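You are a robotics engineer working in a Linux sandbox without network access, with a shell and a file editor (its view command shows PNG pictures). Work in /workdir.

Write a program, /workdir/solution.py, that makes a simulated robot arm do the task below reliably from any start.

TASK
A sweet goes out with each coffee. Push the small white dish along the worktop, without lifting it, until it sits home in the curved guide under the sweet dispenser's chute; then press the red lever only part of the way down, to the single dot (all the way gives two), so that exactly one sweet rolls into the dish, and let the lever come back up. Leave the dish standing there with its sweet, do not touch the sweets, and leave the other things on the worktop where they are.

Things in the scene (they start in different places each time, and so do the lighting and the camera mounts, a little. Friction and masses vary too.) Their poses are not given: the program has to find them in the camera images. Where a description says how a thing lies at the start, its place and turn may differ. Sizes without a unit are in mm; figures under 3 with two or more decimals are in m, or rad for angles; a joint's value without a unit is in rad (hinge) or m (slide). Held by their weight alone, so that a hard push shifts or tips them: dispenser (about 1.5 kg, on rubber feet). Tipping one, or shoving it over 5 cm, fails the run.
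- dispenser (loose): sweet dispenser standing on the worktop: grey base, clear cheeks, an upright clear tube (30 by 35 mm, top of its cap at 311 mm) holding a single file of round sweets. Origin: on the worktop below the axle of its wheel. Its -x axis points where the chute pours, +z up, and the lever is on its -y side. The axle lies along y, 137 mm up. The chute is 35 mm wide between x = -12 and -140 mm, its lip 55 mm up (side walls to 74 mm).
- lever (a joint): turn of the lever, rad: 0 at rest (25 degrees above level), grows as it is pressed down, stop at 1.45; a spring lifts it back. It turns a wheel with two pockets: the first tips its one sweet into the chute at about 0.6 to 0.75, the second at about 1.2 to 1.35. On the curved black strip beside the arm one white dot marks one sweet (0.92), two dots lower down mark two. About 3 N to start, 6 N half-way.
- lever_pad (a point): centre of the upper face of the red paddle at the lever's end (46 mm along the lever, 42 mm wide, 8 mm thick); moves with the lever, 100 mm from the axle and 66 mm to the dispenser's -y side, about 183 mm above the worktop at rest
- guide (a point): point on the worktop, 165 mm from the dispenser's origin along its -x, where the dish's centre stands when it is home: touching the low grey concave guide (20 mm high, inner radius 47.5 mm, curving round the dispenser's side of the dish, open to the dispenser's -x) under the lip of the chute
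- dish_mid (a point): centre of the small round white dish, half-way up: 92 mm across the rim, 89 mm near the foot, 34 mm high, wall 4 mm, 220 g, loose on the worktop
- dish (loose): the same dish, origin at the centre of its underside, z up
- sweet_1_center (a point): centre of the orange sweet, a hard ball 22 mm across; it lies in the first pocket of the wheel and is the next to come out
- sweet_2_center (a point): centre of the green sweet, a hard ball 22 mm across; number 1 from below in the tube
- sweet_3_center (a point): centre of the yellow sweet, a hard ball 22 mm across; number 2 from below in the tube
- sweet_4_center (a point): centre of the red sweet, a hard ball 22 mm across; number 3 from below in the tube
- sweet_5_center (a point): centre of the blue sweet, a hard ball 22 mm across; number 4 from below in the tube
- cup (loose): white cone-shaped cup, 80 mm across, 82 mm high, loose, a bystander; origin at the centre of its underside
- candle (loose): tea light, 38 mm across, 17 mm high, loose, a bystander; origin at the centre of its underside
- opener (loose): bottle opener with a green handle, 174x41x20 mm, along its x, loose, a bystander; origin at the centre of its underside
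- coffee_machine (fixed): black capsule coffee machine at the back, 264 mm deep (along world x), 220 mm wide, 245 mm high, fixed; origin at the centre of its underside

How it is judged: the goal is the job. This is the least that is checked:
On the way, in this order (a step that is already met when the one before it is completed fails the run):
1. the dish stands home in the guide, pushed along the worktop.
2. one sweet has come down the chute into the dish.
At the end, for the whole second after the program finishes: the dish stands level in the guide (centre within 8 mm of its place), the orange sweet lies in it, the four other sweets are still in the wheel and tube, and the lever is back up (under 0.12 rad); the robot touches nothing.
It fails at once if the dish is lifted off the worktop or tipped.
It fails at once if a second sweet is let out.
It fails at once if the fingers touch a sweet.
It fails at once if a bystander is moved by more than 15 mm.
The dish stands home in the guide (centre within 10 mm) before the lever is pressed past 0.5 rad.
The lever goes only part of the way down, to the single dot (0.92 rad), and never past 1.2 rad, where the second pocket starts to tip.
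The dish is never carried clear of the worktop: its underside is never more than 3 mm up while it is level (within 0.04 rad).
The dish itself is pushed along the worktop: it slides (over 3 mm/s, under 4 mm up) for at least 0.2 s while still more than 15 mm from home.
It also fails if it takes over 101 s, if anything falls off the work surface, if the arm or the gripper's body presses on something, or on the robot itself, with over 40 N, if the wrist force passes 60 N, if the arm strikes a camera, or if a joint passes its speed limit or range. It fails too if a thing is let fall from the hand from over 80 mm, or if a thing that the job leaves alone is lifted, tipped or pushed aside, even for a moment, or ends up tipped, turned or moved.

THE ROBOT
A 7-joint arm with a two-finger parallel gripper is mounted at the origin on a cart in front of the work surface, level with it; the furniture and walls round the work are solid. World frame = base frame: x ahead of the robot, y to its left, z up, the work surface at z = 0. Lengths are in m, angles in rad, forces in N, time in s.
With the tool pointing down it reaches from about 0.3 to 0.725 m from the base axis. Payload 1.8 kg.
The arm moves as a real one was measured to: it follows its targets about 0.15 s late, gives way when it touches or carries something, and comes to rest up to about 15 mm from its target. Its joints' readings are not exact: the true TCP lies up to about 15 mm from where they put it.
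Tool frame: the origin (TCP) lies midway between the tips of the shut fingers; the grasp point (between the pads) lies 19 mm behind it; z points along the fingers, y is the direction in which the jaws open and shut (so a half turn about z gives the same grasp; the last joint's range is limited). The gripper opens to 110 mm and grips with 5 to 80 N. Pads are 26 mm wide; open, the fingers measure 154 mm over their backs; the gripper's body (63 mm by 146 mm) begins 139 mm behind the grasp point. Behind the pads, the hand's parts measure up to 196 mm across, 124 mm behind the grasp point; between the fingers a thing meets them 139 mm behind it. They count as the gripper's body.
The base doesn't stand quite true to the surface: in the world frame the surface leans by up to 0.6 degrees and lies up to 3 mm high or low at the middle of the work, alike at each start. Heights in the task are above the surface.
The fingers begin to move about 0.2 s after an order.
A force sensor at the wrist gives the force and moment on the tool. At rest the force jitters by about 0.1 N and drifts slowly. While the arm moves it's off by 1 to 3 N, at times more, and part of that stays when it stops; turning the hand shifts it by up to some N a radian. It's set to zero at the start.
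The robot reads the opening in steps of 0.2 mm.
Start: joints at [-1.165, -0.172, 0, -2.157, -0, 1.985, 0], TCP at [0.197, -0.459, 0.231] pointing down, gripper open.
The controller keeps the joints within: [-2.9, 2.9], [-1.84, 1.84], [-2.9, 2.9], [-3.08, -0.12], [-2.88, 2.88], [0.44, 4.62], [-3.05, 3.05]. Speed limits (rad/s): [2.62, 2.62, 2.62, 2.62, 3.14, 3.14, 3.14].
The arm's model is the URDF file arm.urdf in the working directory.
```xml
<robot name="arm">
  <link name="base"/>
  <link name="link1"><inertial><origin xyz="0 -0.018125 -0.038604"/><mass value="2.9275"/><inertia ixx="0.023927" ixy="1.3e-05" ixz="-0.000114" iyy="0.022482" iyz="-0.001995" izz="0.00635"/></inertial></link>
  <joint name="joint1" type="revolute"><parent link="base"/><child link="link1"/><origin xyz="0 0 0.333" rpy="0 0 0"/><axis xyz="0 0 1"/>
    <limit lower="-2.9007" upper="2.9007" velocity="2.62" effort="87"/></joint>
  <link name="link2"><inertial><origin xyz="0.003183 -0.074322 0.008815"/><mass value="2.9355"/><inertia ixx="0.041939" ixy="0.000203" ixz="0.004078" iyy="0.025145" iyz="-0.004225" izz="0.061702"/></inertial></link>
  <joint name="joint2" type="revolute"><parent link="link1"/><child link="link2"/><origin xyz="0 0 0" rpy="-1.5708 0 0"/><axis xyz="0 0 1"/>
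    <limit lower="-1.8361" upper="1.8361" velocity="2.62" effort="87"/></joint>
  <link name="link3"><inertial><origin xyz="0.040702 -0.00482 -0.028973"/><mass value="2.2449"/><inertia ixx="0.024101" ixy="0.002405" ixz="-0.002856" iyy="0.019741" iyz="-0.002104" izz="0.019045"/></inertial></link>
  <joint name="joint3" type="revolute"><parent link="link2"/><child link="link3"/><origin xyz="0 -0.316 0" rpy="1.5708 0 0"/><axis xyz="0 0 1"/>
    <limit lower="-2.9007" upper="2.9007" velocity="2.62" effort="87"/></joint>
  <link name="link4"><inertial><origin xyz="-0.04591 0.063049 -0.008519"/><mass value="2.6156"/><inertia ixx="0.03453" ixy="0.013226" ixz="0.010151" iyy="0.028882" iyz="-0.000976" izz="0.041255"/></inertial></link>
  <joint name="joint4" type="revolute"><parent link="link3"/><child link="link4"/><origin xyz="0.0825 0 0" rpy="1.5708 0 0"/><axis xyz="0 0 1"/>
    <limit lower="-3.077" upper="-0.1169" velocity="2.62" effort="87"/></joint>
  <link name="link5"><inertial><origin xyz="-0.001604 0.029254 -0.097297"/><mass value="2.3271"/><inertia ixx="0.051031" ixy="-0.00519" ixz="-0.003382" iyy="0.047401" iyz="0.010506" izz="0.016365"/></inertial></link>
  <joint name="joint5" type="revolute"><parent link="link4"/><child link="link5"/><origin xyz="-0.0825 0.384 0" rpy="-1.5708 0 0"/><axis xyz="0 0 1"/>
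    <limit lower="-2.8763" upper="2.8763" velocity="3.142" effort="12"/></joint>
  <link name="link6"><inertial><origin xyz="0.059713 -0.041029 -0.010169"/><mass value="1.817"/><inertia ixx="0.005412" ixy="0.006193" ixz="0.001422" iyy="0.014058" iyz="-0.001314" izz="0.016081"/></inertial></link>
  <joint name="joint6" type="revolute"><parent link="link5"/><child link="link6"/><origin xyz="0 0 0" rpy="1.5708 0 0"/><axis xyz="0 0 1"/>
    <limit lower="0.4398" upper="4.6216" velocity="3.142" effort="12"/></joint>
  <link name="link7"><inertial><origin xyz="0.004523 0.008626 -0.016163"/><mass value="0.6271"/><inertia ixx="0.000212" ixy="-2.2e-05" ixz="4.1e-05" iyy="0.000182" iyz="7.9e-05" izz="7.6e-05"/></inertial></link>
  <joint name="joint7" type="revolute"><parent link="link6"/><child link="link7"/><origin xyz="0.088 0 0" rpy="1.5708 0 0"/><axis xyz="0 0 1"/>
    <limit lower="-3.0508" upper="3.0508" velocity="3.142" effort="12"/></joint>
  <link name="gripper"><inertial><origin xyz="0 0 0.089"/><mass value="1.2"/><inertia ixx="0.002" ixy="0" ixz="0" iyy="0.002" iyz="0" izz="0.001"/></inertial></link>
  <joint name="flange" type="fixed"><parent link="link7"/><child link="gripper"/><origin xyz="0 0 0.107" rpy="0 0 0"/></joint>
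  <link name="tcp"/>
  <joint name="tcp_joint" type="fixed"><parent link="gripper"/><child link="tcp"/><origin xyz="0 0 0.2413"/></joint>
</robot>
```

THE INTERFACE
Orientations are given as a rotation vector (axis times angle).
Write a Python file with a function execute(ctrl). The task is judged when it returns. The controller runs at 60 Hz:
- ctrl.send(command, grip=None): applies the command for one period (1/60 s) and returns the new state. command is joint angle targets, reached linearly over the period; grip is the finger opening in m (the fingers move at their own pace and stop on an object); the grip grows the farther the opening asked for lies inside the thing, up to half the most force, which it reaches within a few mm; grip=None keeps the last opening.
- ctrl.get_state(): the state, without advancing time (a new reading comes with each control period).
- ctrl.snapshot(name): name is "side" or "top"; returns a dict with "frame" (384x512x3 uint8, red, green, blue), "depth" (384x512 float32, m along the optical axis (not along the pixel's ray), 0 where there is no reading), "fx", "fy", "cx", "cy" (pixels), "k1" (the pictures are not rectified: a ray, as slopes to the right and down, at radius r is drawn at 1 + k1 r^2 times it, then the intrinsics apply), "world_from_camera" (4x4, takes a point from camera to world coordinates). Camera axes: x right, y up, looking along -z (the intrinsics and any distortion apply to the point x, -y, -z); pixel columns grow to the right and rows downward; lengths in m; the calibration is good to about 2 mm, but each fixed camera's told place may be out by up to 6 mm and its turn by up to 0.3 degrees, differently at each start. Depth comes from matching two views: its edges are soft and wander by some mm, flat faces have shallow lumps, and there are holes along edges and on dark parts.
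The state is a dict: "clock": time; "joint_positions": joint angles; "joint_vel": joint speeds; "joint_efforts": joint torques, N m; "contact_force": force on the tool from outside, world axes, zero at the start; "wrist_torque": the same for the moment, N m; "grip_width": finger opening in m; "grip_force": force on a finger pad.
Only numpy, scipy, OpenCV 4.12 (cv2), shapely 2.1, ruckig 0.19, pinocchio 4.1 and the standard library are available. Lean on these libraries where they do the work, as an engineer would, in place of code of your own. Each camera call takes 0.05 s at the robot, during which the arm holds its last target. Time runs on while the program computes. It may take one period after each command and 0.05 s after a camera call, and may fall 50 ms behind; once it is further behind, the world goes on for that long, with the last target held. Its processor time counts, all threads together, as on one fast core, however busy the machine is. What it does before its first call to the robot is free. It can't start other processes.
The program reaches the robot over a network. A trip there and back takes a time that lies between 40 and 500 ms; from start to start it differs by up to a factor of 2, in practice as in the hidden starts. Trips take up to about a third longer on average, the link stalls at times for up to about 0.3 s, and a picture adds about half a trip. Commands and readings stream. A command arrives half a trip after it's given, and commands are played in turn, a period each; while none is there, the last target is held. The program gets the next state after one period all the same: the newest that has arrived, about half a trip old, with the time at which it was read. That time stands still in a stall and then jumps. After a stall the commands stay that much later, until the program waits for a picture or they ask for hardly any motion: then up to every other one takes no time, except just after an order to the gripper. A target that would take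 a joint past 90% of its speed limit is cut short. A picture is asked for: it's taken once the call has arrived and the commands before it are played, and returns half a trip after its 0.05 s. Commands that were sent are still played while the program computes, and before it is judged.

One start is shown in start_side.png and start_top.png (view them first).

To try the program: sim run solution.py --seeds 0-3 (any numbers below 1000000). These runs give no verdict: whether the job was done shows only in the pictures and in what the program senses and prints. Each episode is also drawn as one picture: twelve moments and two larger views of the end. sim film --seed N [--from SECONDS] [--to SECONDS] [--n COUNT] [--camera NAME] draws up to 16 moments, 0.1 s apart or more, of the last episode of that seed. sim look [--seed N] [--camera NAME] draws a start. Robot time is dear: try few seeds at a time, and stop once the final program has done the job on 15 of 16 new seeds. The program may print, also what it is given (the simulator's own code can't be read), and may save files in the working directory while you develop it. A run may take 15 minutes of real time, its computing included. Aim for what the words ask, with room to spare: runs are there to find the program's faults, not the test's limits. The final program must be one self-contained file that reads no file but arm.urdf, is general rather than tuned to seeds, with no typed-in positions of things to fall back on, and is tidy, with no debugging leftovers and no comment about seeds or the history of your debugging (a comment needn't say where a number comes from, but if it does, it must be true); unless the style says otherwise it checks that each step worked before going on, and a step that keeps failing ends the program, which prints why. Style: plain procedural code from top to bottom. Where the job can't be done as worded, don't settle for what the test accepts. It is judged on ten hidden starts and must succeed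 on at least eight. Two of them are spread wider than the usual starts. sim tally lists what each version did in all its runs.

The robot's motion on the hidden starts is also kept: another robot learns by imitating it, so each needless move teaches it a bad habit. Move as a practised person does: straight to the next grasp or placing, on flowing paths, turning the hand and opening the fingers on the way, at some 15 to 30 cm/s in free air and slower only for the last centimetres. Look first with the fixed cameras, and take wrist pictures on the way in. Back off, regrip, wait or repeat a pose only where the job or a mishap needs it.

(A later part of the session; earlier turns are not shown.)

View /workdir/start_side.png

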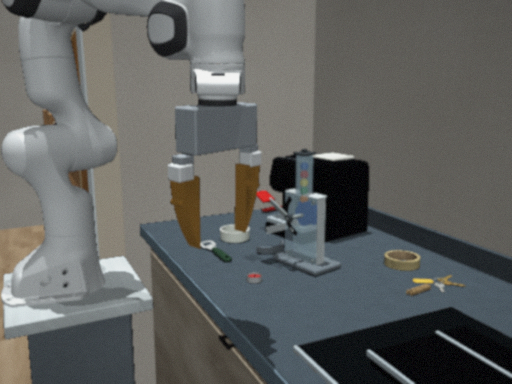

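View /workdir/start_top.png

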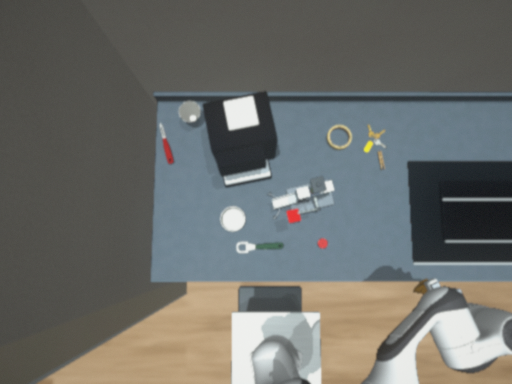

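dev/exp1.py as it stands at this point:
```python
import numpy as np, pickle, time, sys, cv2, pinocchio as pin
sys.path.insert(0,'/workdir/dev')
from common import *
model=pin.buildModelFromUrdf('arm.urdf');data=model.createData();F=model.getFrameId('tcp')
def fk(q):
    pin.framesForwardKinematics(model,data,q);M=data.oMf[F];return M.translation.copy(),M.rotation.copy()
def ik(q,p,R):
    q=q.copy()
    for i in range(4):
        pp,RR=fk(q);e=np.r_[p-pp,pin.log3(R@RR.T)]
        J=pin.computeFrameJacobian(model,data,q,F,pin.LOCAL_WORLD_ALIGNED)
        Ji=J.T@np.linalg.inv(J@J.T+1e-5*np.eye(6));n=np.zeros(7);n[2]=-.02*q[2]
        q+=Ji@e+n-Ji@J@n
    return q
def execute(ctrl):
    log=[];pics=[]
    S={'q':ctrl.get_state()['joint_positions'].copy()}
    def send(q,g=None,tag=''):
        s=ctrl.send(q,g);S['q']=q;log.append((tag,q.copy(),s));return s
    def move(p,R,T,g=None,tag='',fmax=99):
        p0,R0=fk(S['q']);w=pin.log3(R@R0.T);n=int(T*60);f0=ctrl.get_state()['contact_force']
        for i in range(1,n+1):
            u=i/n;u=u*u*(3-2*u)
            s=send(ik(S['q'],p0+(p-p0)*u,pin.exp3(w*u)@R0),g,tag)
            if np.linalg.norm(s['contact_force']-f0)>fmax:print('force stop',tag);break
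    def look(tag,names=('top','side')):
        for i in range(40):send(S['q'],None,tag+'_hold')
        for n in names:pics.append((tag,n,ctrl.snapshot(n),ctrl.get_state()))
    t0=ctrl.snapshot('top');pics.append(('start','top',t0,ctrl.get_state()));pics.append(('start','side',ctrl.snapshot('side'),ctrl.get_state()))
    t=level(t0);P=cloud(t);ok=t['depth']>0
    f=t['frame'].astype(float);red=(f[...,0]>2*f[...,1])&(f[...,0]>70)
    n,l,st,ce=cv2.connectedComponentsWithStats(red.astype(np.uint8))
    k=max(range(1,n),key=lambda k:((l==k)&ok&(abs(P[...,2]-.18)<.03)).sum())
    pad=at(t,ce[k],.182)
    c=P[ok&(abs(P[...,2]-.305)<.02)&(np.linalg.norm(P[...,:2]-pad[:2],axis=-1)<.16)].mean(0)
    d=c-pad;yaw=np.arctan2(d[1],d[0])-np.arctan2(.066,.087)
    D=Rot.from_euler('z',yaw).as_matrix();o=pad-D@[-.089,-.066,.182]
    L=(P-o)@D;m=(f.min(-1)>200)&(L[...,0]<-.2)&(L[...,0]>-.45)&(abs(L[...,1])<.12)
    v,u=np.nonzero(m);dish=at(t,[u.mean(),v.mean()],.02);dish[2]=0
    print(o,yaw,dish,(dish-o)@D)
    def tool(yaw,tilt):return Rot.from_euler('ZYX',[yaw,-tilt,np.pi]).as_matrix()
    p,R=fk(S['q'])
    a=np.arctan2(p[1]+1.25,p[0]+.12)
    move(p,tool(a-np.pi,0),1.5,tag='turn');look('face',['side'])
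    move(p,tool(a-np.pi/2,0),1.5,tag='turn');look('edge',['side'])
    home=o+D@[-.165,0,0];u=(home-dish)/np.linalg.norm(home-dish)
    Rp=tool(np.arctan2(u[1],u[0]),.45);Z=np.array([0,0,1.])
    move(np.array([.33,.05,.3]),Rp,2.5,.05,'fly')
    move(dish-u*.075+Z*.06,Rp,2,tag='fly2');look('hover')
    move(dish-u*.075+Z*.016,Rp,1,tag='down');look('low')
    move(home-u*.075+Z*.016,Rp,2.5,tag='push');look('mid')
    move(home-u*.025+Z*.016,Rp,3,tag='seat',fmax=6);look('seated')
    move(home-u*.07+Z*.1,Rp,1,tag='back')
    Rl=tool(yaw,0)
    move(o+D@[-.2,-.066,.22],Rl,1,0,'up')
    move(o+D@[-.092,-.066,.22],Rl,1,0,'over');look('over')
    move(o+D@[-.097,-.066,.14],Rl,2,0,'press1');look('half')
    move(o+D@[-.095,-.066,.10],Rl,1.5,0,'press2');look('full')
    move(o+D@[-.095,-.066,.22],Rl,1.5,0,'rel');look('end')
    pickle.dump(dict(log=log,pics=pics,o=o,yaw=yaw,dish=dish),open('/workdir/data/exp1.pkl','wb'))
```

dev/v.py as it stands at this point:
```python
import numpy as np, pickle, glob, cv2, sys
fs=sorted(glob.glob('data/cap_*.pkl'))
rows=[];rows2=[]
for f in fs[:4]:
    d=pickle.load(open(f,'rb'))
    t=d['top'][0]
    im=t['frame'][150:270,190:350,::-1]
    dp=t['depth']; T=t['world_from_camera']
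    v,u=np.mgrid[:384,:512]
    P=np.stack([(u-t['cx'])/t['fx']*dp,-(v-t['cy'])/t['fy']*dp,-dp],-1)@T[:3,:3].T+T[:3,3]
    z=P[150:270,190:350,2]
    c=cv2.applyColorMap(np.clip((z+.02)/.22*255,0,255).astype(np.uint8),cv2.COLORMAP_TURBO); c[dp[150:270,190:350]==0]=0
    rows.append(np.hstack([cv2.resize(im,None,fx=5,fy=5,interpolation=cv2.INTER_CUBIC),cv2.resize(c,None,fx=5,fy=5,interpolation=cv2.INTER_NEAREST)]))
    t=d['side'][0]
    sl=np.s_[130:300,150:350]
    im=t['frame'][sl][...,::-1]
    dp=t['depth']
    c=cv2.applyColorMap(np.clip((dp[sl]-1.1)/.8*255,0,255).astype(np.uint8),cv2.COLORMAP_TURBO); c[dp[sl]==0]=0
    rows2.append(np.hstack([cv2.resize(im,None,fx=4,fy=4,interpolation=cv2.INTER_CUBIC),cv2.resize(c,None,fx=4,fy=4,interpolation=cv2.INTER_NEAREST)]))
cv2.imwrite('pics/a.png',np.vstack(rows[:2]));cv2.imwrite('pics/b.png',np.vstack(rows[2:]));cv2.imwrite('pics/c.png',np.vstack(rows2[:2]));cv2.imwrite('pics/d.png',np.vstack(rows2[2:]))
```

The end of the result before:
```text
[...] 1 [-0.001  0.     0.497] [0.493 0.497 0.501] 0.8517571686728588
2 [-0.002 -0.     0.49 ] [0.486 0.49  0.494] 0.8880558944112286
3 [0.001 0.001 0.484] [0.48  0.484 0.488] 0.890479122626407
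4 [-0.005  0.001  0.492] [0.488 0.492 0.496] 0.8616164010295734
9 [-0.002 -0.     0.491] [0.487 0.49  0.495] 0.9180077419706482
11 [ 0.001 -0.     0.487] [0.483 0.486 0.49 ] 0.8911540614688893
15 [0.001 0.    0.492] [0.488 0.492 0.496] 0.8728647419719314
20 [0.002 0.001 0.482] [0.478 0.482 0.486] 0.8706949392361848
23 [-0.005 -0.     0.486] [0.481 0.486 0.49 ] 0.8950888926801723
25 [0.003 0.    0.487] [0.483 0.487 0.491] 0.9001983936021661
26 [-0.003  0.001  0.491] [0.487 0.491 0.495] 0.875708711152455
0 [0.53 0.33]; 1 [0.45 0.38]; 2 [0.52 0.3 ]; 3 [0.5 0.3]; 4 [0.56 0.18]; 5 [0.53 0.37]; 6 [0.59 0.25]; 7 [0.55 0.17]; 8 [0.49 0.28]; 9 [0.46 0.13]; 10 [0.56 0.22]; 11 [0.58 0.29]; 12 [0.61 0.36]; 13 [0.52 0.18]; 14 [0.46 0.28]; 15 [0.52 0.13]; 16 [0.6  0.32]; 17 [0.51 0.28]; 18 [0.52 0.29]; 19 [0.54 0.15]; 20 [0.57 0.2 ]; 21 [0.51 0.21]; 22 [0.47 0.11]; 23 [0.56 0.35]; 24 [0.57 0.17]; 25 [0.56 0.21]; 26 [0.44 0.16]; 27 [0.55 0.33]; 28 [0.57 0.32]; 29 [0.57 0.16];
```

```bash
cd /workdir; python - <<'E'
s=open('dev/exp1.py').read()
s=s.replace("np.arctan2(u[1],u[0]),.45)","np.arctan2(u[1],u[0]),.25)")
s=s.replace("    def look(tag,names=('top','side')):","    def look(tag,names=('top','side')):\n        pickle.dump(dict(log=log,pics=pics),open('/workdir/data/exp1.pkl','wb')) if tag in('mid','over','half') else 0")
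open('dev/exp1.py','w').write(s)
E
sim run dev/exp1.py --seeds 4
```

```text
seed 4: ran (38.15 s, 0.06 s of it while the program computed)
  peaks (forces smoothed over 0.04 s; joint_speed as a share of its limit): {'wrist_N': 6.74, 'joint_speed': 0.51}
  printed:
    [ 5.33695415e-01 -1.33985885e-01 -5.55111512e-17] -1.6314757250468301 [0.57260831 0.15509039 0.        ] [-2.90904014e-01  2.13110663e-02  5.55111512e-17]
seed 4 drawn, picture: /workdir/pics/film_14_4.png
1 run
```

View /workdir/pics/film_14_4.png

```bash
cd /workdir; cat > dev/a1.py <<'E'
import sys;sys.path.insert(0,'dev')
from exp1 import *
d=pickle.load(open('data/exp1.pkl','rb'))
log=d['log']
for i,(tag,q,s) in enumerate(log):
    last=i==len(log)-1 or log[i+1][0]!=tag
    if last or (tag in('push','seat','press1','press2','rel','down') and i%10==0):
        p,R=fk(q);pm,Rm=fk(s['joint_positions'])
        print(f"{tag:11s}{s['clock']:6.2f}",(p*1000).round(0),((pm-p)*1000).round(1),np.degrees(pin.log3(Rm@R.T)).round(1),s['contact_force'].round(1),((s['joint_positions']-q)*1000).round(1) if last else '',round(s['grip_width'],4))
T=[];Sd=[]
for tag,n,t,s in d['pics']:
    p,R=fk(s['joint_positions']);u,v=proj(t,p+[0,0,.03 if n=='top' else .05]).astype(int)
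    M=np.array([[4,0,-4*(u-50)+1.5],[0,4,-4*(v-50)+1.5]],float)
    im=cv2.warpAffine(t['frame'][...,::-1],M,(400,400),flags=cv2.INTER_CUBIC)
    cv2.circle(im,tuple((M@np.r_[proj(t,p),1]).astype(int).tolist()),3,(0,255,0),-1);cv2.putText(im,tag,(5,20),0,.7,(0,255,255),2)
    if tag not in('start','face','edge'):(T if n=='top' else Sd).append(im)
cv2.imwrite('pics/a.png',np.vstack([np.hstack(T[:4]),np.hstack(Sd[:4]),np.hstack(T[4:]),np.hstack(Sd[4:])]))
o=[]
for tag,n,t,s in d['pics']:
    if tag in('face','edge'):
        p,R=fk(s['joint_positions']);a,b=np.meshgrid(np.arange(-.11,.11,.00025),np.arange(-.26,.02,.00025))
        ax=R[:,1] if tag=='face' else R[:,0]
        uv=proj(t,p+a[...,None]*ax+b[...,None]*R[:,2]).astype(np.float32)
        im=cv2.remap(t['frame'][...,::-1],uv[...,0],uv[...,1],cv2.INTER_CUBIC)
        for x in range(40,880,80):cv2.line(im,(x,0),(x,1120),(0,255,0) if x==440 else (0,120,0))
        for y in range(0,1120,80):cv2.line(im,(0,y),(880,y),(0,255,0) if y==1040 else (0,120,0))
        o.append(im)
cv2.imwrite('pics/b.png',np.hstack(o))
E
python dev/a1.py
```

View /workdir/pics/a.png

View /workdir/pics/b.png

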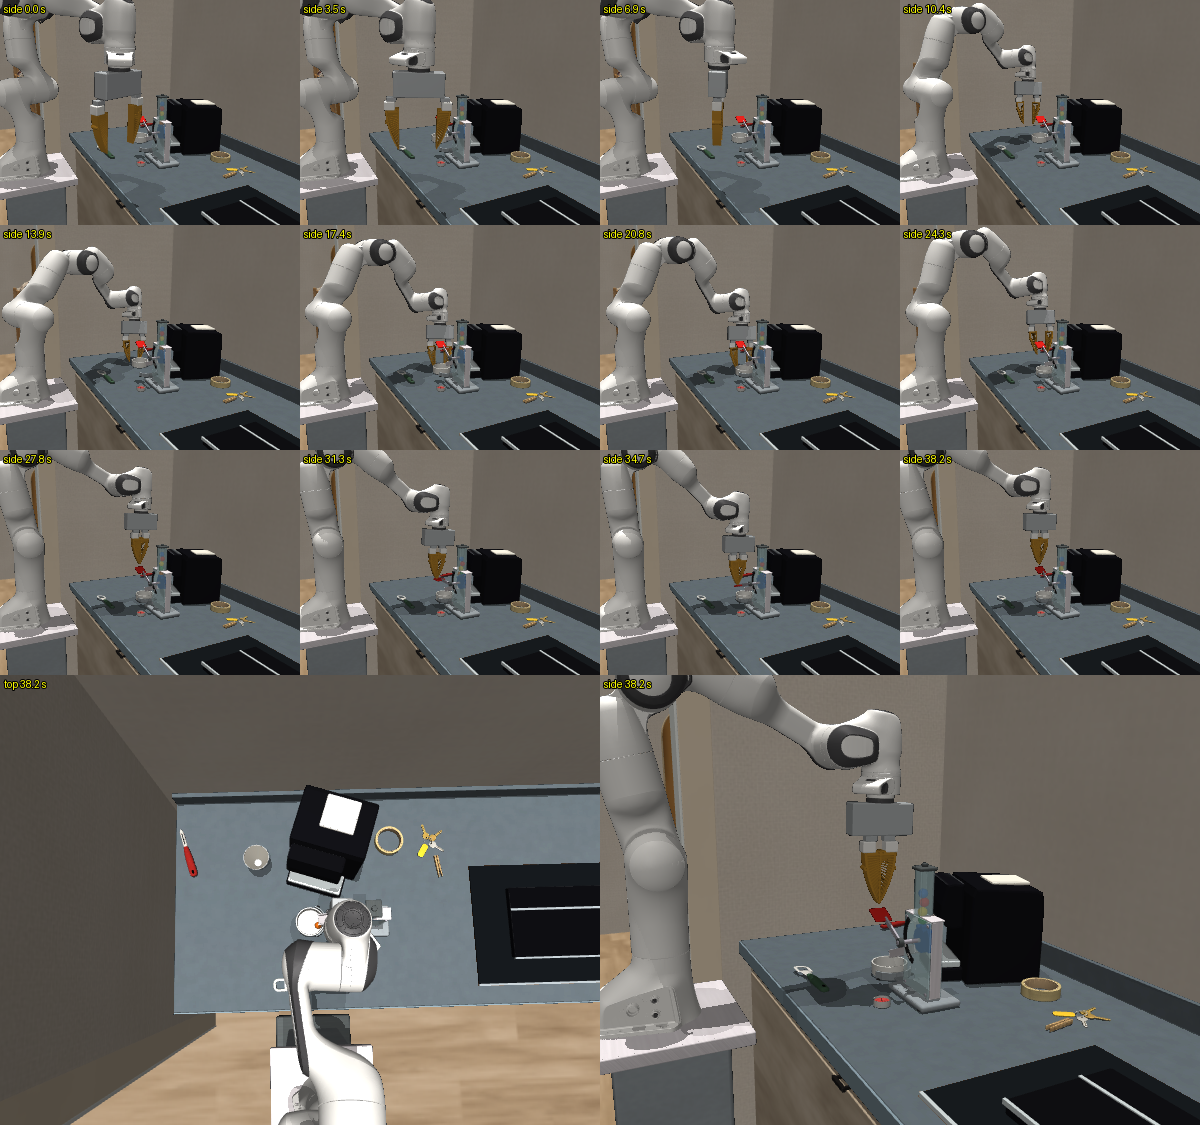

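```text
turn         2.29 [ 197. -459.  229.] [-0.8 -0.  -1.3] [ 0.3  0.1 12.4] [-0.1  0.7  0. ] [  12.1    5.6  -12.9    3.9   -2.4   -4.  -215.3] 0.1105
face_hold    2.97 [ 197. -459.  229.] [-0.8 -0.  -1.3] [0.3 0.1 1.3] [0.  0.7 0.1] [ 12.1   5.6 -12.9   3.9  -2.4  -4.  -22.9] 0.1105
turn         4.92 [ 197. -459.  229.] [-0.4  0.1 -1.3] [  0.4   0.1 -33.3] [0.1 0.1 0.1] [-10.3   5.6   7.4   3.9   4.7  -3.9 576.4] 0.1105
edge_hold    5.59 [ 197. -459.  229.] [-0.1  0.2 -1.3] [ 0.4 -0.  -1.5] [ 0.6 -0.1 -0. ] [-7.   5.6  4.6  3.9  4.7 -3.9 22.3] 0.1105
fly          8.53 [330.  50. 300.] [ -5.6 -36.1  -6.7] [ 0.3 -1.6  8.7] [-1.1  0.8 -0.5] [-286.8 -214.1  130.7 -117.7  150.2   59.5 -398.1] 0.0499
fly2        10.53 [590. 228.  60.] [-41.6 -21.1  24.4] [0.9 1.  0.9] [ 0.1  0.3 -0.8] [ -43.8 -165.2   36.5 -193.     3.9   24.2  -23.7] 0.0499
hover_hold  11.19 [590. 228.  60.] [-0.9  2.3 -4.6] [1.  0.1 1.1] [-0.   0.3  0.1] [-14.   -3.9  13.1 -18.2   3.9  24.2 -20.4] 0.0499
down        12.04 [590. 228.  60.] [-0.7  2.3 -4.5] [1.  0.1 1.1] [-0.   0.4 -0.1]  0.0499
down        12.22 [590. 228.  56.] [-0.7  2.3 -0.6] [1.  0.1 1.1] [-0.   0.5  0. ]  0.0499
down        12.30 [590. 228.  48.] [-0.7  2.3  7.9] [1.  0.1 1.1] [-0.1  0.4 -0. ]  0.0499
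down        12.54 [590. 228.  37.] [-0.7  2.1 18.5] [0.9 0.1 1.1] [0.  0.3 0.2]  0.0499
down        12.70 [590. 228.  26.] [-1.7  1.3 26.2] [0.8 0.3 1.1] [0.1 0.6 0.5]  0.0499
down        12.88 [590. 228.  19.] [-5.4 -0.7 24.7] [0.3 1.  1. ] [0.3 0.6 0.4]  0.0499
down        13.02 [590. 228.  16.] [-8.3 -2.1 17.9] [0.  1.6 0.8] [-0.   0.8  0.3] [-14.5 -29.8  17.2   2.9   6.8 -53.  -28.8] 0.0499
low_hold    13.68 [590. 228.  16.] [-7.6 -1.3 -2. ] [0.1 1.7 0.7] [-0.1  0.6  0.1] [-13.2   3.1  14.1   2.9   6.8 -21.4 -23.1] 0.0499
push        14.48 [590. 228.  16.] [-7.5 -1.3 -2. ] [0.1 1.7 0.7] [ 0.1  0.5 -0. ]  0.0499
push        14.66 [589. 226.  16.] [-7.1  0.6 -2. ] [0.1 1.7 0.7] [0.  0.5 0.1]  0.0499
push        14.84 [588. 222.  16.] [-6.   5.4 -2. ] [0.1 1.7 0.7] [0.  0.6 0.1]  0.0499
push        15.02 [586. 214.  16.] [-4.  11.7 -2. ] [0.1 1.6 0.7] [-0.1  0.5 -0.1]  0.0499
push        15.18 [584. 205.  16.] [-0.8 17.8 -1.9] [-0.1  1.6  0.5] [-0.1  0.5 -0.2]  0.0499
push        15.34 [582. 195.  16.] [ 2.1 23.5 -2.9] [-0.3  1.6  0.2] [0.4 0.6 0.4]  0.0499
push        15.52 [579. 183.  16.] [ 5.4 30.3 -3.8] [-0.4  1.4 -0.1] [0.2 2.5 1.5]  0.0499
push        15.68 [576. 171.  16.] [ 6.9 33.2 -3.9] [-0.4  1.3 -0.6] [0.2 2.1 1.9]  0.0499
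push        15.83 [573. 159.  16.] [ 8.1 34.5 -3.8] [-0.4  1.2 -1.2] [0.1 2.1 1.1]  0.0499
push        15.98 [571. 146.  16.] [ 8.4 35.5 -3.9] [-0.5  1.1 -1.4] [0.3 1.7 1.2]  0.0499
push        16.18 [568. 135.  16.] [ 7.5 31.9 -3.9] [-0.5  1.1 -1.4] [-0.   2.1  1.3]  0.0499
push        16.35 [566. 125.  16.] [ 7.1 32.2 -3.7] [-0.4  1.1 -1.5] [0.3 1.6 0.8]  0.0499
push        16.52 [564. 116.  16.] [ 6.5 31.7 -3.9] [-0.5  1.1 -1.4] [0.4 2.2 1.6]  0.0499
push        16.66 [562. 109.  16.] [ 5.8 28.1 -3.8] [-0.5  1.2 -1.5] [0.6 1.6 1.2]  0.0499
push        16.85 [561. 105.  16.] [ 3.9 19.9 -3.7] [-0.4  1.2 -1.5] [0.3 1.8 1.4]  0.0499
push        16.98 [561. 104.  16.] [ 2.4 14.6 -3.7] [-0.4  1.2 -1.5] [0.3 1.6 1.5] [ 30.   45.7  -7.6  66.7  22.1 -49.7  24.8] 0.0499
mid_hold    17.65 [561. 104.  16.] [-1.   2.5 -3.7] [-0.4  1.  -1.4] [0.5 1.6 0.8] [ 12.5  26.3  -7.6  34.2  13.7 -32.   14.8] 0.0499
seat        18.44 [561. 104.  16.] [-1.   2.5 -3.7] [-0.4  1.  -1.4] [0.5 1.5 0.9]  0.0499
seat        18.58 [561. 103.  16.] [-0.9  3.  -3.7] [-0.4  1.  -1.4] [0.6 1.6 1. ]  0.0499
seat        18.78 [560. 102.  16.] [-0.6  4.3 -3.7] [-0.4  1.1 -1.4] [0.4 1.6 0.9]  0.0499
seat        18.94 [560. 100.  16.] [-0.1  6.2 -3.7] [-0.5  1.  -1.4] [0.5 1.7 1.1]  0.0499
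seat        19.09 [559.  97.  16.] [ 0.4  8.4 -3.7] [-0.5  1.  -1.4] [0.4 1.8 0.9]  0.0499
seat        19.27 [558.  94.  16.] [ 0.7  9.5 -3.7] [-0.5  1.1 -1.4] [0.3 1.7 1. ]  0.0499
seat        19.38 [558.  91.  16.] [ 1.2 11.3 -3.7] [-0.5  1.1 -1.4] [0.2 1.7 1.2]  0.0499
seat        19.57 [557.  87.  16.] [ 1.5 12.  -3.7] [-0.5  1.1 -1.4] [0.2 1.8 1.1]  0.0499
seat        19.78 [556.  83.  16.] [ 1.5 11.7 -3.7] [-0.5  1.1 -1.4] [0.1 2.  1. ]  0.0499
seat        19.93 [555.  79.  16.] [ 1.8 12.8 -3.7] [-0.5  1.1 -1.4] [0.5 2.4 1. ]  0.0499
seat        20.12 [554.  75.  16.] [ 3.4 14.6 -3.7] [-0.2  0.8 -1.3] [1.2 3.3 0.9]  0.0499
seat        20.23 [553.  71.  16.] [ 5.  17.  -3.7] [-0.1  0.7 -1.3] [1.9 3.9 1. ]  0.0499
seat        20.44 [552.  67.  16.] [ 7.6 17.5 -3.7] [ 0.2  0.3 -1.1] [3.1 4.6 0.7]  0.0501
seat        20.57 [551.  64.  16.] [ 9.3 19.1 -3.7] [ 0.3  0.1 -1.1] [3.6 4.8 0.5]  0.0501
seat        20.77 [551.  61.  16.] [10.  17.6 -3.7] [ 0.4 -0.  -1.1] [3.6 4.7 0.5]  0.0501
seat        20.94 [550.  58.  16.] [ 9.9 16.2 -3.7] [ 0.3 -0.  -1.1] [3.4 4.6 0.4]  0.0501
seat        21.10 [550.  57.  16.] [ 9.6 15.  -3.7] [ 0.3 -0.1 -1.1] [3.4 4.8 0.7]  0.0501
seat        21.23 [549.  55.  16.] [ 9.3 14.  -3.7] [ 0.3 -0.1 -1.1] [3.7 4.6 0.5]  0.0501
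seat        21.43 [549.  55.  16.] [ 8.8 12.5 -3.7] [ 0.4 -0.1 -1.1] [3.5 5.8 0.5] [ 26.9  34.4 -13.   44.9  23.5 -11.   15.5] 0.0501
seated_hold 22.08 [549.  55.  16.] [ 8.2 11.9 -3.7] [ 0.5 -0.2 -1.1] [3.4 6.4 0.8] [ 22.7  30.7 -10.6  39.1  23.5  -6.5  14.2] 0.0501
back        23.89 [560.  99. 100.] [  1.7 -17.8 -42.5] [ 0.3 -1.1 -0.3] [0.1 0.2 0.5] [-35.4  35.9  -0.7 -71.1 -26.4 128.7  12.6] 0.0499
up          24.89 [480.  70. 220.] [ 50.5   7.7 -54.3] [-8.   0.9 -5.5] [ 0.1 -0.2  0.4] [  51.5  247.6   20.   144.6 -140.    46.   237.6] 0.0005
over        25.89 [473. -38. 220.] [ 8.9 41.4 -4. ] [-1.   0.3 -1. ] [ 0.6 -0.4  0.3] [108.5  31.4 -10.7  23.1 -19.1   2.  123.2] 0.0005
over_hold   26.57 [473. -38. 220.] [ 4.4 -3.5 -3.3] [-0.8  0.3 -0.6] [-0.1  0.5 -0. ] [ 18.2  21.2 -14.5  14.2 -19.1   2.   22.2] 0.0005
press1      27.37 [473. -38. 220.] [ 4.4 -3.3 -3.3] [-0.9  0.3 -0.6] [-0.1  0.3  0. ]  0.0005
press1      27.54 [473. -38. 218.] [ 4.4 -3.4 -1.4] [-0.9  0.3 -0.6] [-0.1  0.3  0.1]  0.0005
press1      27.71 [473. -38. 214.] [ 4.3 -3.8  3.2] [-0.9  0.3 -0.6] [0.  0.2 0. ]  0.0005
press1      27.87 [473. -37. 207.] [ 3.7 -4.7  9.4] [-0.9  0.4 -0.6] [-0.1  0.1  0.4]  0.0005
press1      28.04 [473. -37. 198.] [ 1.  -5.1 15. ] [-1.   0.8 -0.6] [-0.1  0.3  0. ]  0.0005
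press1      28.21 [474. -36. 189.] [-3.7 -4.9 19.6] [-1.   1.4 -0.6] [-0.2  0.5 -0. ]  0.0005
press1      28.32 [474. -36. 179.] [-5.8 -5.  25.6] [-1.   1.5 -0.6] [ 0.  -0.3  0.4]  0.0005
press1      28.48 [474. -35. 169.] [-6.1 -4.3 28.8] [-0.9  1.4 -0.6] [-0.5  0.9  3. ]  0.0005
press1      28.67 [474. -34. 160.] [-6.  -2.  30.7] [-0.7  1.3 -0.6] [-0.6  1.7  4. ]  0.0005
press1      28.88 [474. -34. 152.] [-5.7  0.2 27. ] [-0.4  1.3 -0.5] [-0.   2.9  3.8]  0.0005
press1      29.03 [474. -33. 145.] [-5.4  0.4 24.1] [-0.4  1.3 -0.5] [-0.2  2.8  3.8]  0.0005
press1      29.18 [474. -33. 141.] [-5.2  0.5 19.8] [-0.4  1.3 -0.5] [-0.   2.8  3.8]  0.0005
press1      29.36 [474. -33. 140.] [-5.   1.1 13.2] [-0.4  1.3 -0.4] [-0.3  2.8  3.8] [ 23.4 -13.1 -16.4  27.9 -13.  -62.5  22. ] 0.0005
half_hold   30.01 [474. -33. 140.] [-4.8  1.3  4. ] [-0.4  1.2 -0.4] [-0.5  2.4  4.3] [ 23.2  -1.2 -15.9  14.9 -13.  -36.7  22. ] 0.0005
press2      30.80 [474. -33. 140.] [-4.8  1.3  4. ] [-0.4  1.2 -0.4] [-0.5  2.5  4.2]  0.0005
press2      30.94 [474. -33. 138.] [-4.8  1.4  5.7] [-0.4  1.2 -0.4] [-0.5  2.4  4.2]  0.0005
press2      31.14 [474. -33. 134.] [-4.8  1.6  9.5] [-0.4  1.2 -0.4] [-0.6  2.5  4.3]  0.0005
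press2      31.28 [474. -34. 129.] [-4.8  1.9 14.9] [-0.4  1.2 -0.4] [-0.4  2.4  4.3]  0.0005
press2      31.45 [474. -34. 123.] [-4.8  2.1 19.6] [-0.4  1.1 -0.4] [-0.5  2.6  4.5]  0.0005
press2      31.64 [474. -34. 116.] [-4.7  2.1 20.9] [-0.4  1.1 -0.4] [-0.6  2.2  4.9]  0.0005
press2      31.77 [474. -35. 110.] [-4.5  2.  22.5] [-0.4  1.1 -0.5] [-0.3  2.   4.8]  0.0005
press2      31.96 [474. -35. 105.] [-4.4  1.3 20.2] [-0.4  1.1 -0.6] [-0.   1.   4.8]  0.0005
press2      32.12 [474. -35. 101.] [-4.2  0.3 17.4] [-0.4  1.1 -0.7] [-0.5  0.1  5.2]  0.0005
press2      32.30 [474. -35. 100.] [-4.1 -0.9 12.8] [-0.4  1.  -0.8] [-0.1 -0.5  5.6] [ 17.3 -17.9 -15.1  22.  -12.8 -57.6  24.6] 0.0005
full_hold   32.96 [474. -35. 100.] [-3.6 -0.6  5.2] [-0.4  1.  -0.7] [-0.4  0.4  5.8] [ 16.   -4.2 -13.1  15.  -12.8 -36.5  24.1] 0.0005
rel         33.80 [474. -35. 100.] [-3.5 -0.6  5.2] [-0.4  1.  -0.7] [-0.5  0.6  5.7]  0.0005
rel         33.84 [474. -35. 105.] [-3.6 -0.6  0.3] [-0.4  1.  -0.7] [-0.4  0.5  5.6]  0.0005
rel         34.13 [474. -35. 117.] [ -3.6  -0.6 -11.4] [-0.4  1.  -0.7] [-0.5  0.6  5.7]  0.0005
rel         34.30 [474. -35. 133.] [ -3.6  -0.6 -27.7] [-0.4  1.  -0.7] [-0.5  0.4  5.8]  0.0005
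rel         34.46 [474. -35. 152.] [ -3.5  -0.6 -46.8] [-0.4  1.  -0.7] [-0.5  0.5  5.3]  0.0005
rel         34.63 [474. -35. 172.] [ -1.6  -0.2 -63. ] [-0.4  0.6 -0.6] [-2.5  2.7  4. ]  0.0005
rel         34.77 [474. -35. 191.] [  1.5   0.9 -71.2] [-0.5 -0.1 -0.5] [-2.4  3.5  2.4]  0.0005
rel         34.97 [474. -35. 206.] [  4.3   0.8 -63. ] [-0.5 -0.6 -0.5] [-1.3  1.3  3.3]  0.0005
rel         35.12 [474. -35. 217.] [  4.4  -0.2 -53.4] [-0.6 -0.8 -0.6] [-1.2  0.3  2.5]  0.0005
rel         35.28 [474. -35. 220.] [  4.7  -2.4 -38.8] [-0.6 -0.9 -0.8] [-0.5 -0.7  1.8] [ 10.6  33.2  -9.1 -73.  -12.8 123.   22.1] 0.0005
end_hold    35.94 [474. -35. 220.] [ 4.8 -2.9 -5.2] [-0.6 -0.8 -0.8] [ 0.   0.2 -0. ] [  9.9   5.4  -8.9 -11.4 -12.8  30.5  21.8] 0.0005
```

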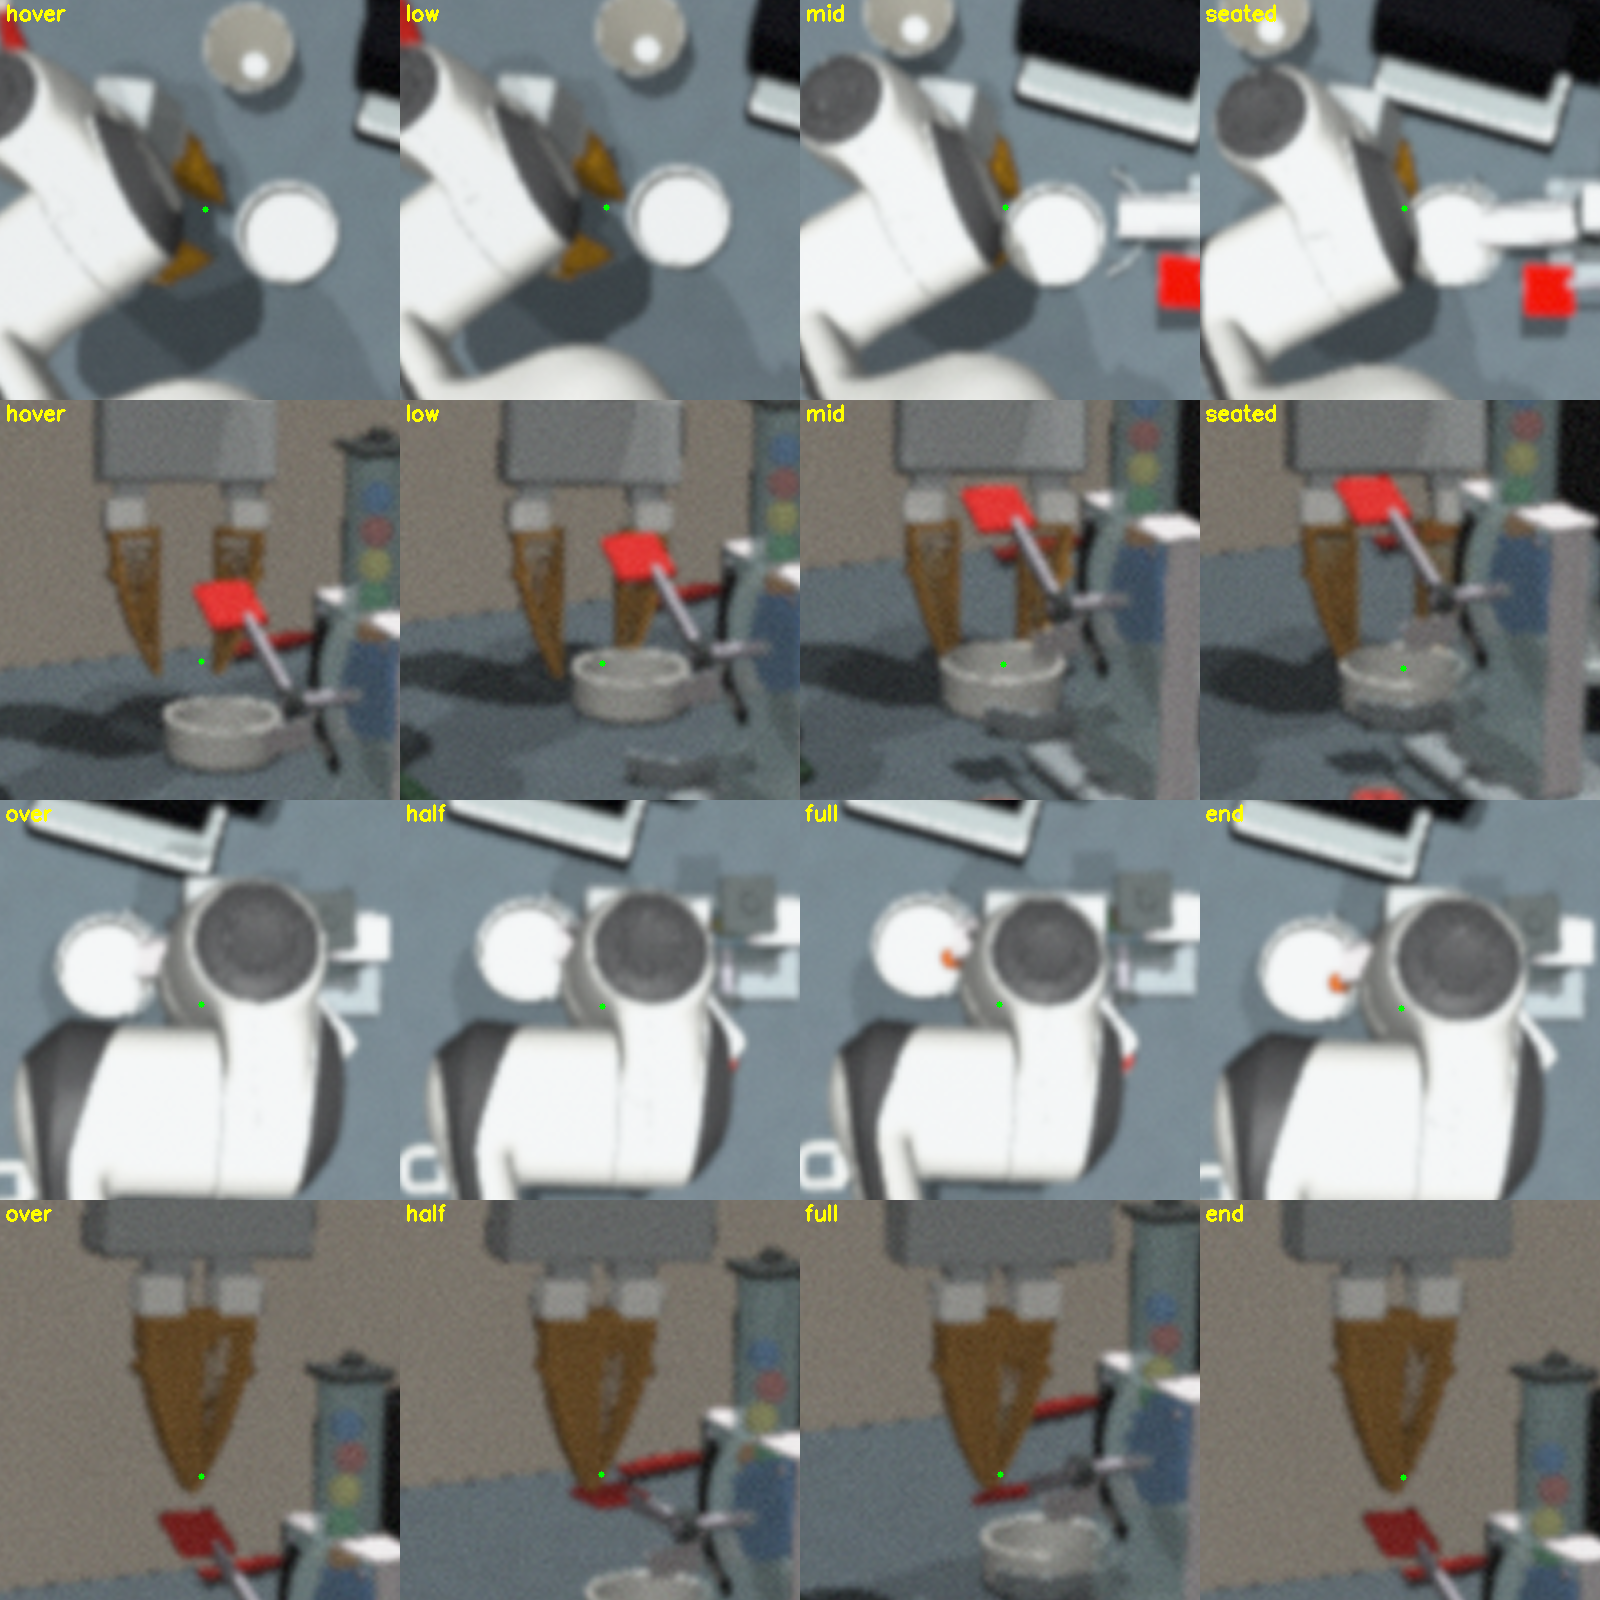

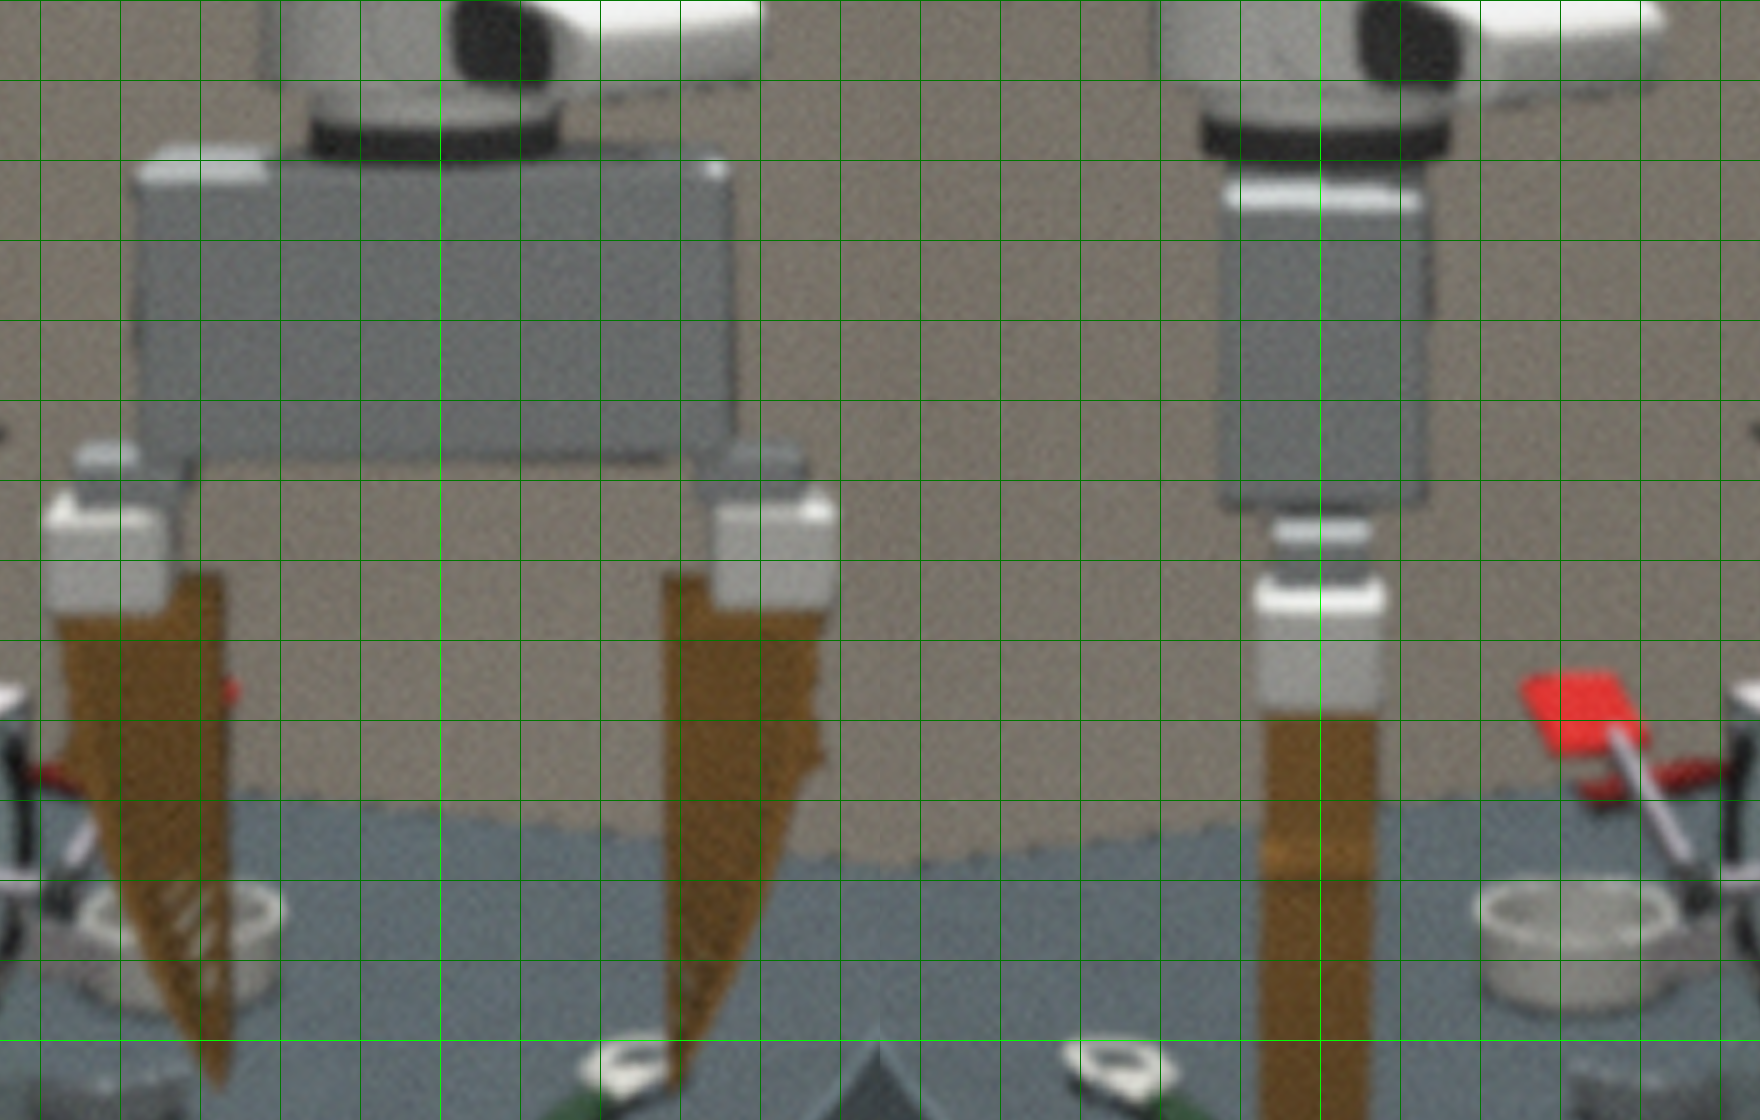

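```bash
cd /workdir; cat > dev/a2.py <<'E'
import sys;sys.path.insert(0,'dev')
from exp1 import *
from scipy.optimize import least_squares
np.set_printoptions(linewidth=200,suppress=True,precision=2)
d=pickle.load(open('data/exp1.pkl','rb'))
log=d['log']
QC=np.array([l[1] for l in log]);Q=np.array([l[2]['joint_positions'] for l in log]);V=np.array([l[2]['joint_vel'] for l in log]);TAU=np.array([l[2]['joint_efforts'] for l in log]);T=np.array([l[2]['clock'] for l in log]);FF=np.array([l[2]['contact_force'] for l in log])
G=np.array([pin.computeGeneralizedGravity(model,data,q).copy() for q in Q])
J=np.array([pin.computeFrameJacobian(model,data,q,F,pin.LOCAL_WORLD_ALIGNED).copy() for q in Q])
ends=[i for i in range(len(log)) if log[i][0].endswith('hold') and (i==len(log)-1 or log[i+1][0]!=log[i][0])]
for i in ends: print(f'{log[i][0]:12s}',(QC[i]-Q[i])*1000,TAU[i]-G[i])
print(np.diff(T[100:160])*60)
im=np.full((1400,1800,3),255,np.uint8)
for j in range(7):
    y0=100+200*j;cv2.line(im,(0,y0),(1800,y0),(200,200,200))
    x=np.arange(len(T))*1800/len(T)
    for y,c in(((TAU-G)[:,j]*(30 if j<4 else 80),(0,0,255)),(V[:,j]*300,(255,0,0)),((QC-Q)[:,j]*1000,(0,160,0))):
        cv2.polylines(im,[np.c_[x,y0-np.clip(y,-99,99)].astype(np.int32)],False,c)
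cv2.imwrite('pics/a.png',im)
E
python dev/a2.py
```

View /workdir/pics/a.png

```text
face_hold    [-12.11  -5.58  12.88  -3.94   2.38   3.95  22.89] [-0.49 -1.17  0.64  0.08  0.25  0.08  0.5 ]
edge_hold    [  7.04  -5.61  -4.64  -3.94  -4.7    3.95 -22.29] [ 0.89 -1.18  0.38  0.1  -0.27  0.09 -0.47]
hover_hold   [ 14.     3.91 -13.12  18.19  -3.95 -24.16  20.36] [ 0.96 -1.52 -0.41  1.59 -0.17 -0.5   0.44]
low_hold     [ 13.18  -3.13 -14.1   -2.88  -6.79  21.38  23.05] [ 0.98 -1.65 -0.45  1.24 -0.29  1.06  0.49]
mid_hold     [-12.46 -26.29   7.61 -34.15 -13.67  32.04 -14.79] [-0.94 -2.63 -0.1  -0.96 -0.79  0.76 -0.47]
seated_hold  [-22.71 -30.74  10.65 -39.08 -23.47   6.46 -14.18] [-3.57 -1.48 -2.19 -3.13 -1.23 -0.88 -0.47]
over_hold    [-18.25 -21.18  14.55 -14.24  19.11  -2.02 -22.24] [-0.75 -2.63  0.59 -0.14  0.82 -0.3  -0.38]
half_hold    [-23.23   1.18  15.92 -14.89  12.98  36.71 -21.95] [-1.66  1.05  0.03 -1.6   0.42  0.9  -0.37]
full_hold    [-16.03   4.23  13.11 -14.96  12.84  36.54 -24.05] [-0.66  1.64  0.64 -2.17  0.4   0.71 -0.49]
end_hold     [ -9.94  -5.38   8.88  11.37  12.79 -30.47 -21.78] [ 0.11 -2.11  0.94  1.55  0.5  -0.8  -0.49]
[ 1.   2.   1.   1.   1.   0.5  0.   0.   0.   1.   1.   1.   1.   4.   1.   1.   1.   1.   1.   1.   1.   1.   1.   1.   1.   1.   1.5  1.   1.  28.   1.   1.   1.   1.   1.   1.   1.   1.   1.5
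  1.   1.   1.   1.   0.   0.5  1.   1.   1.   1.   2.5  1.   1.   1.   0.   0.   1.   1.   1.   1. ]
```

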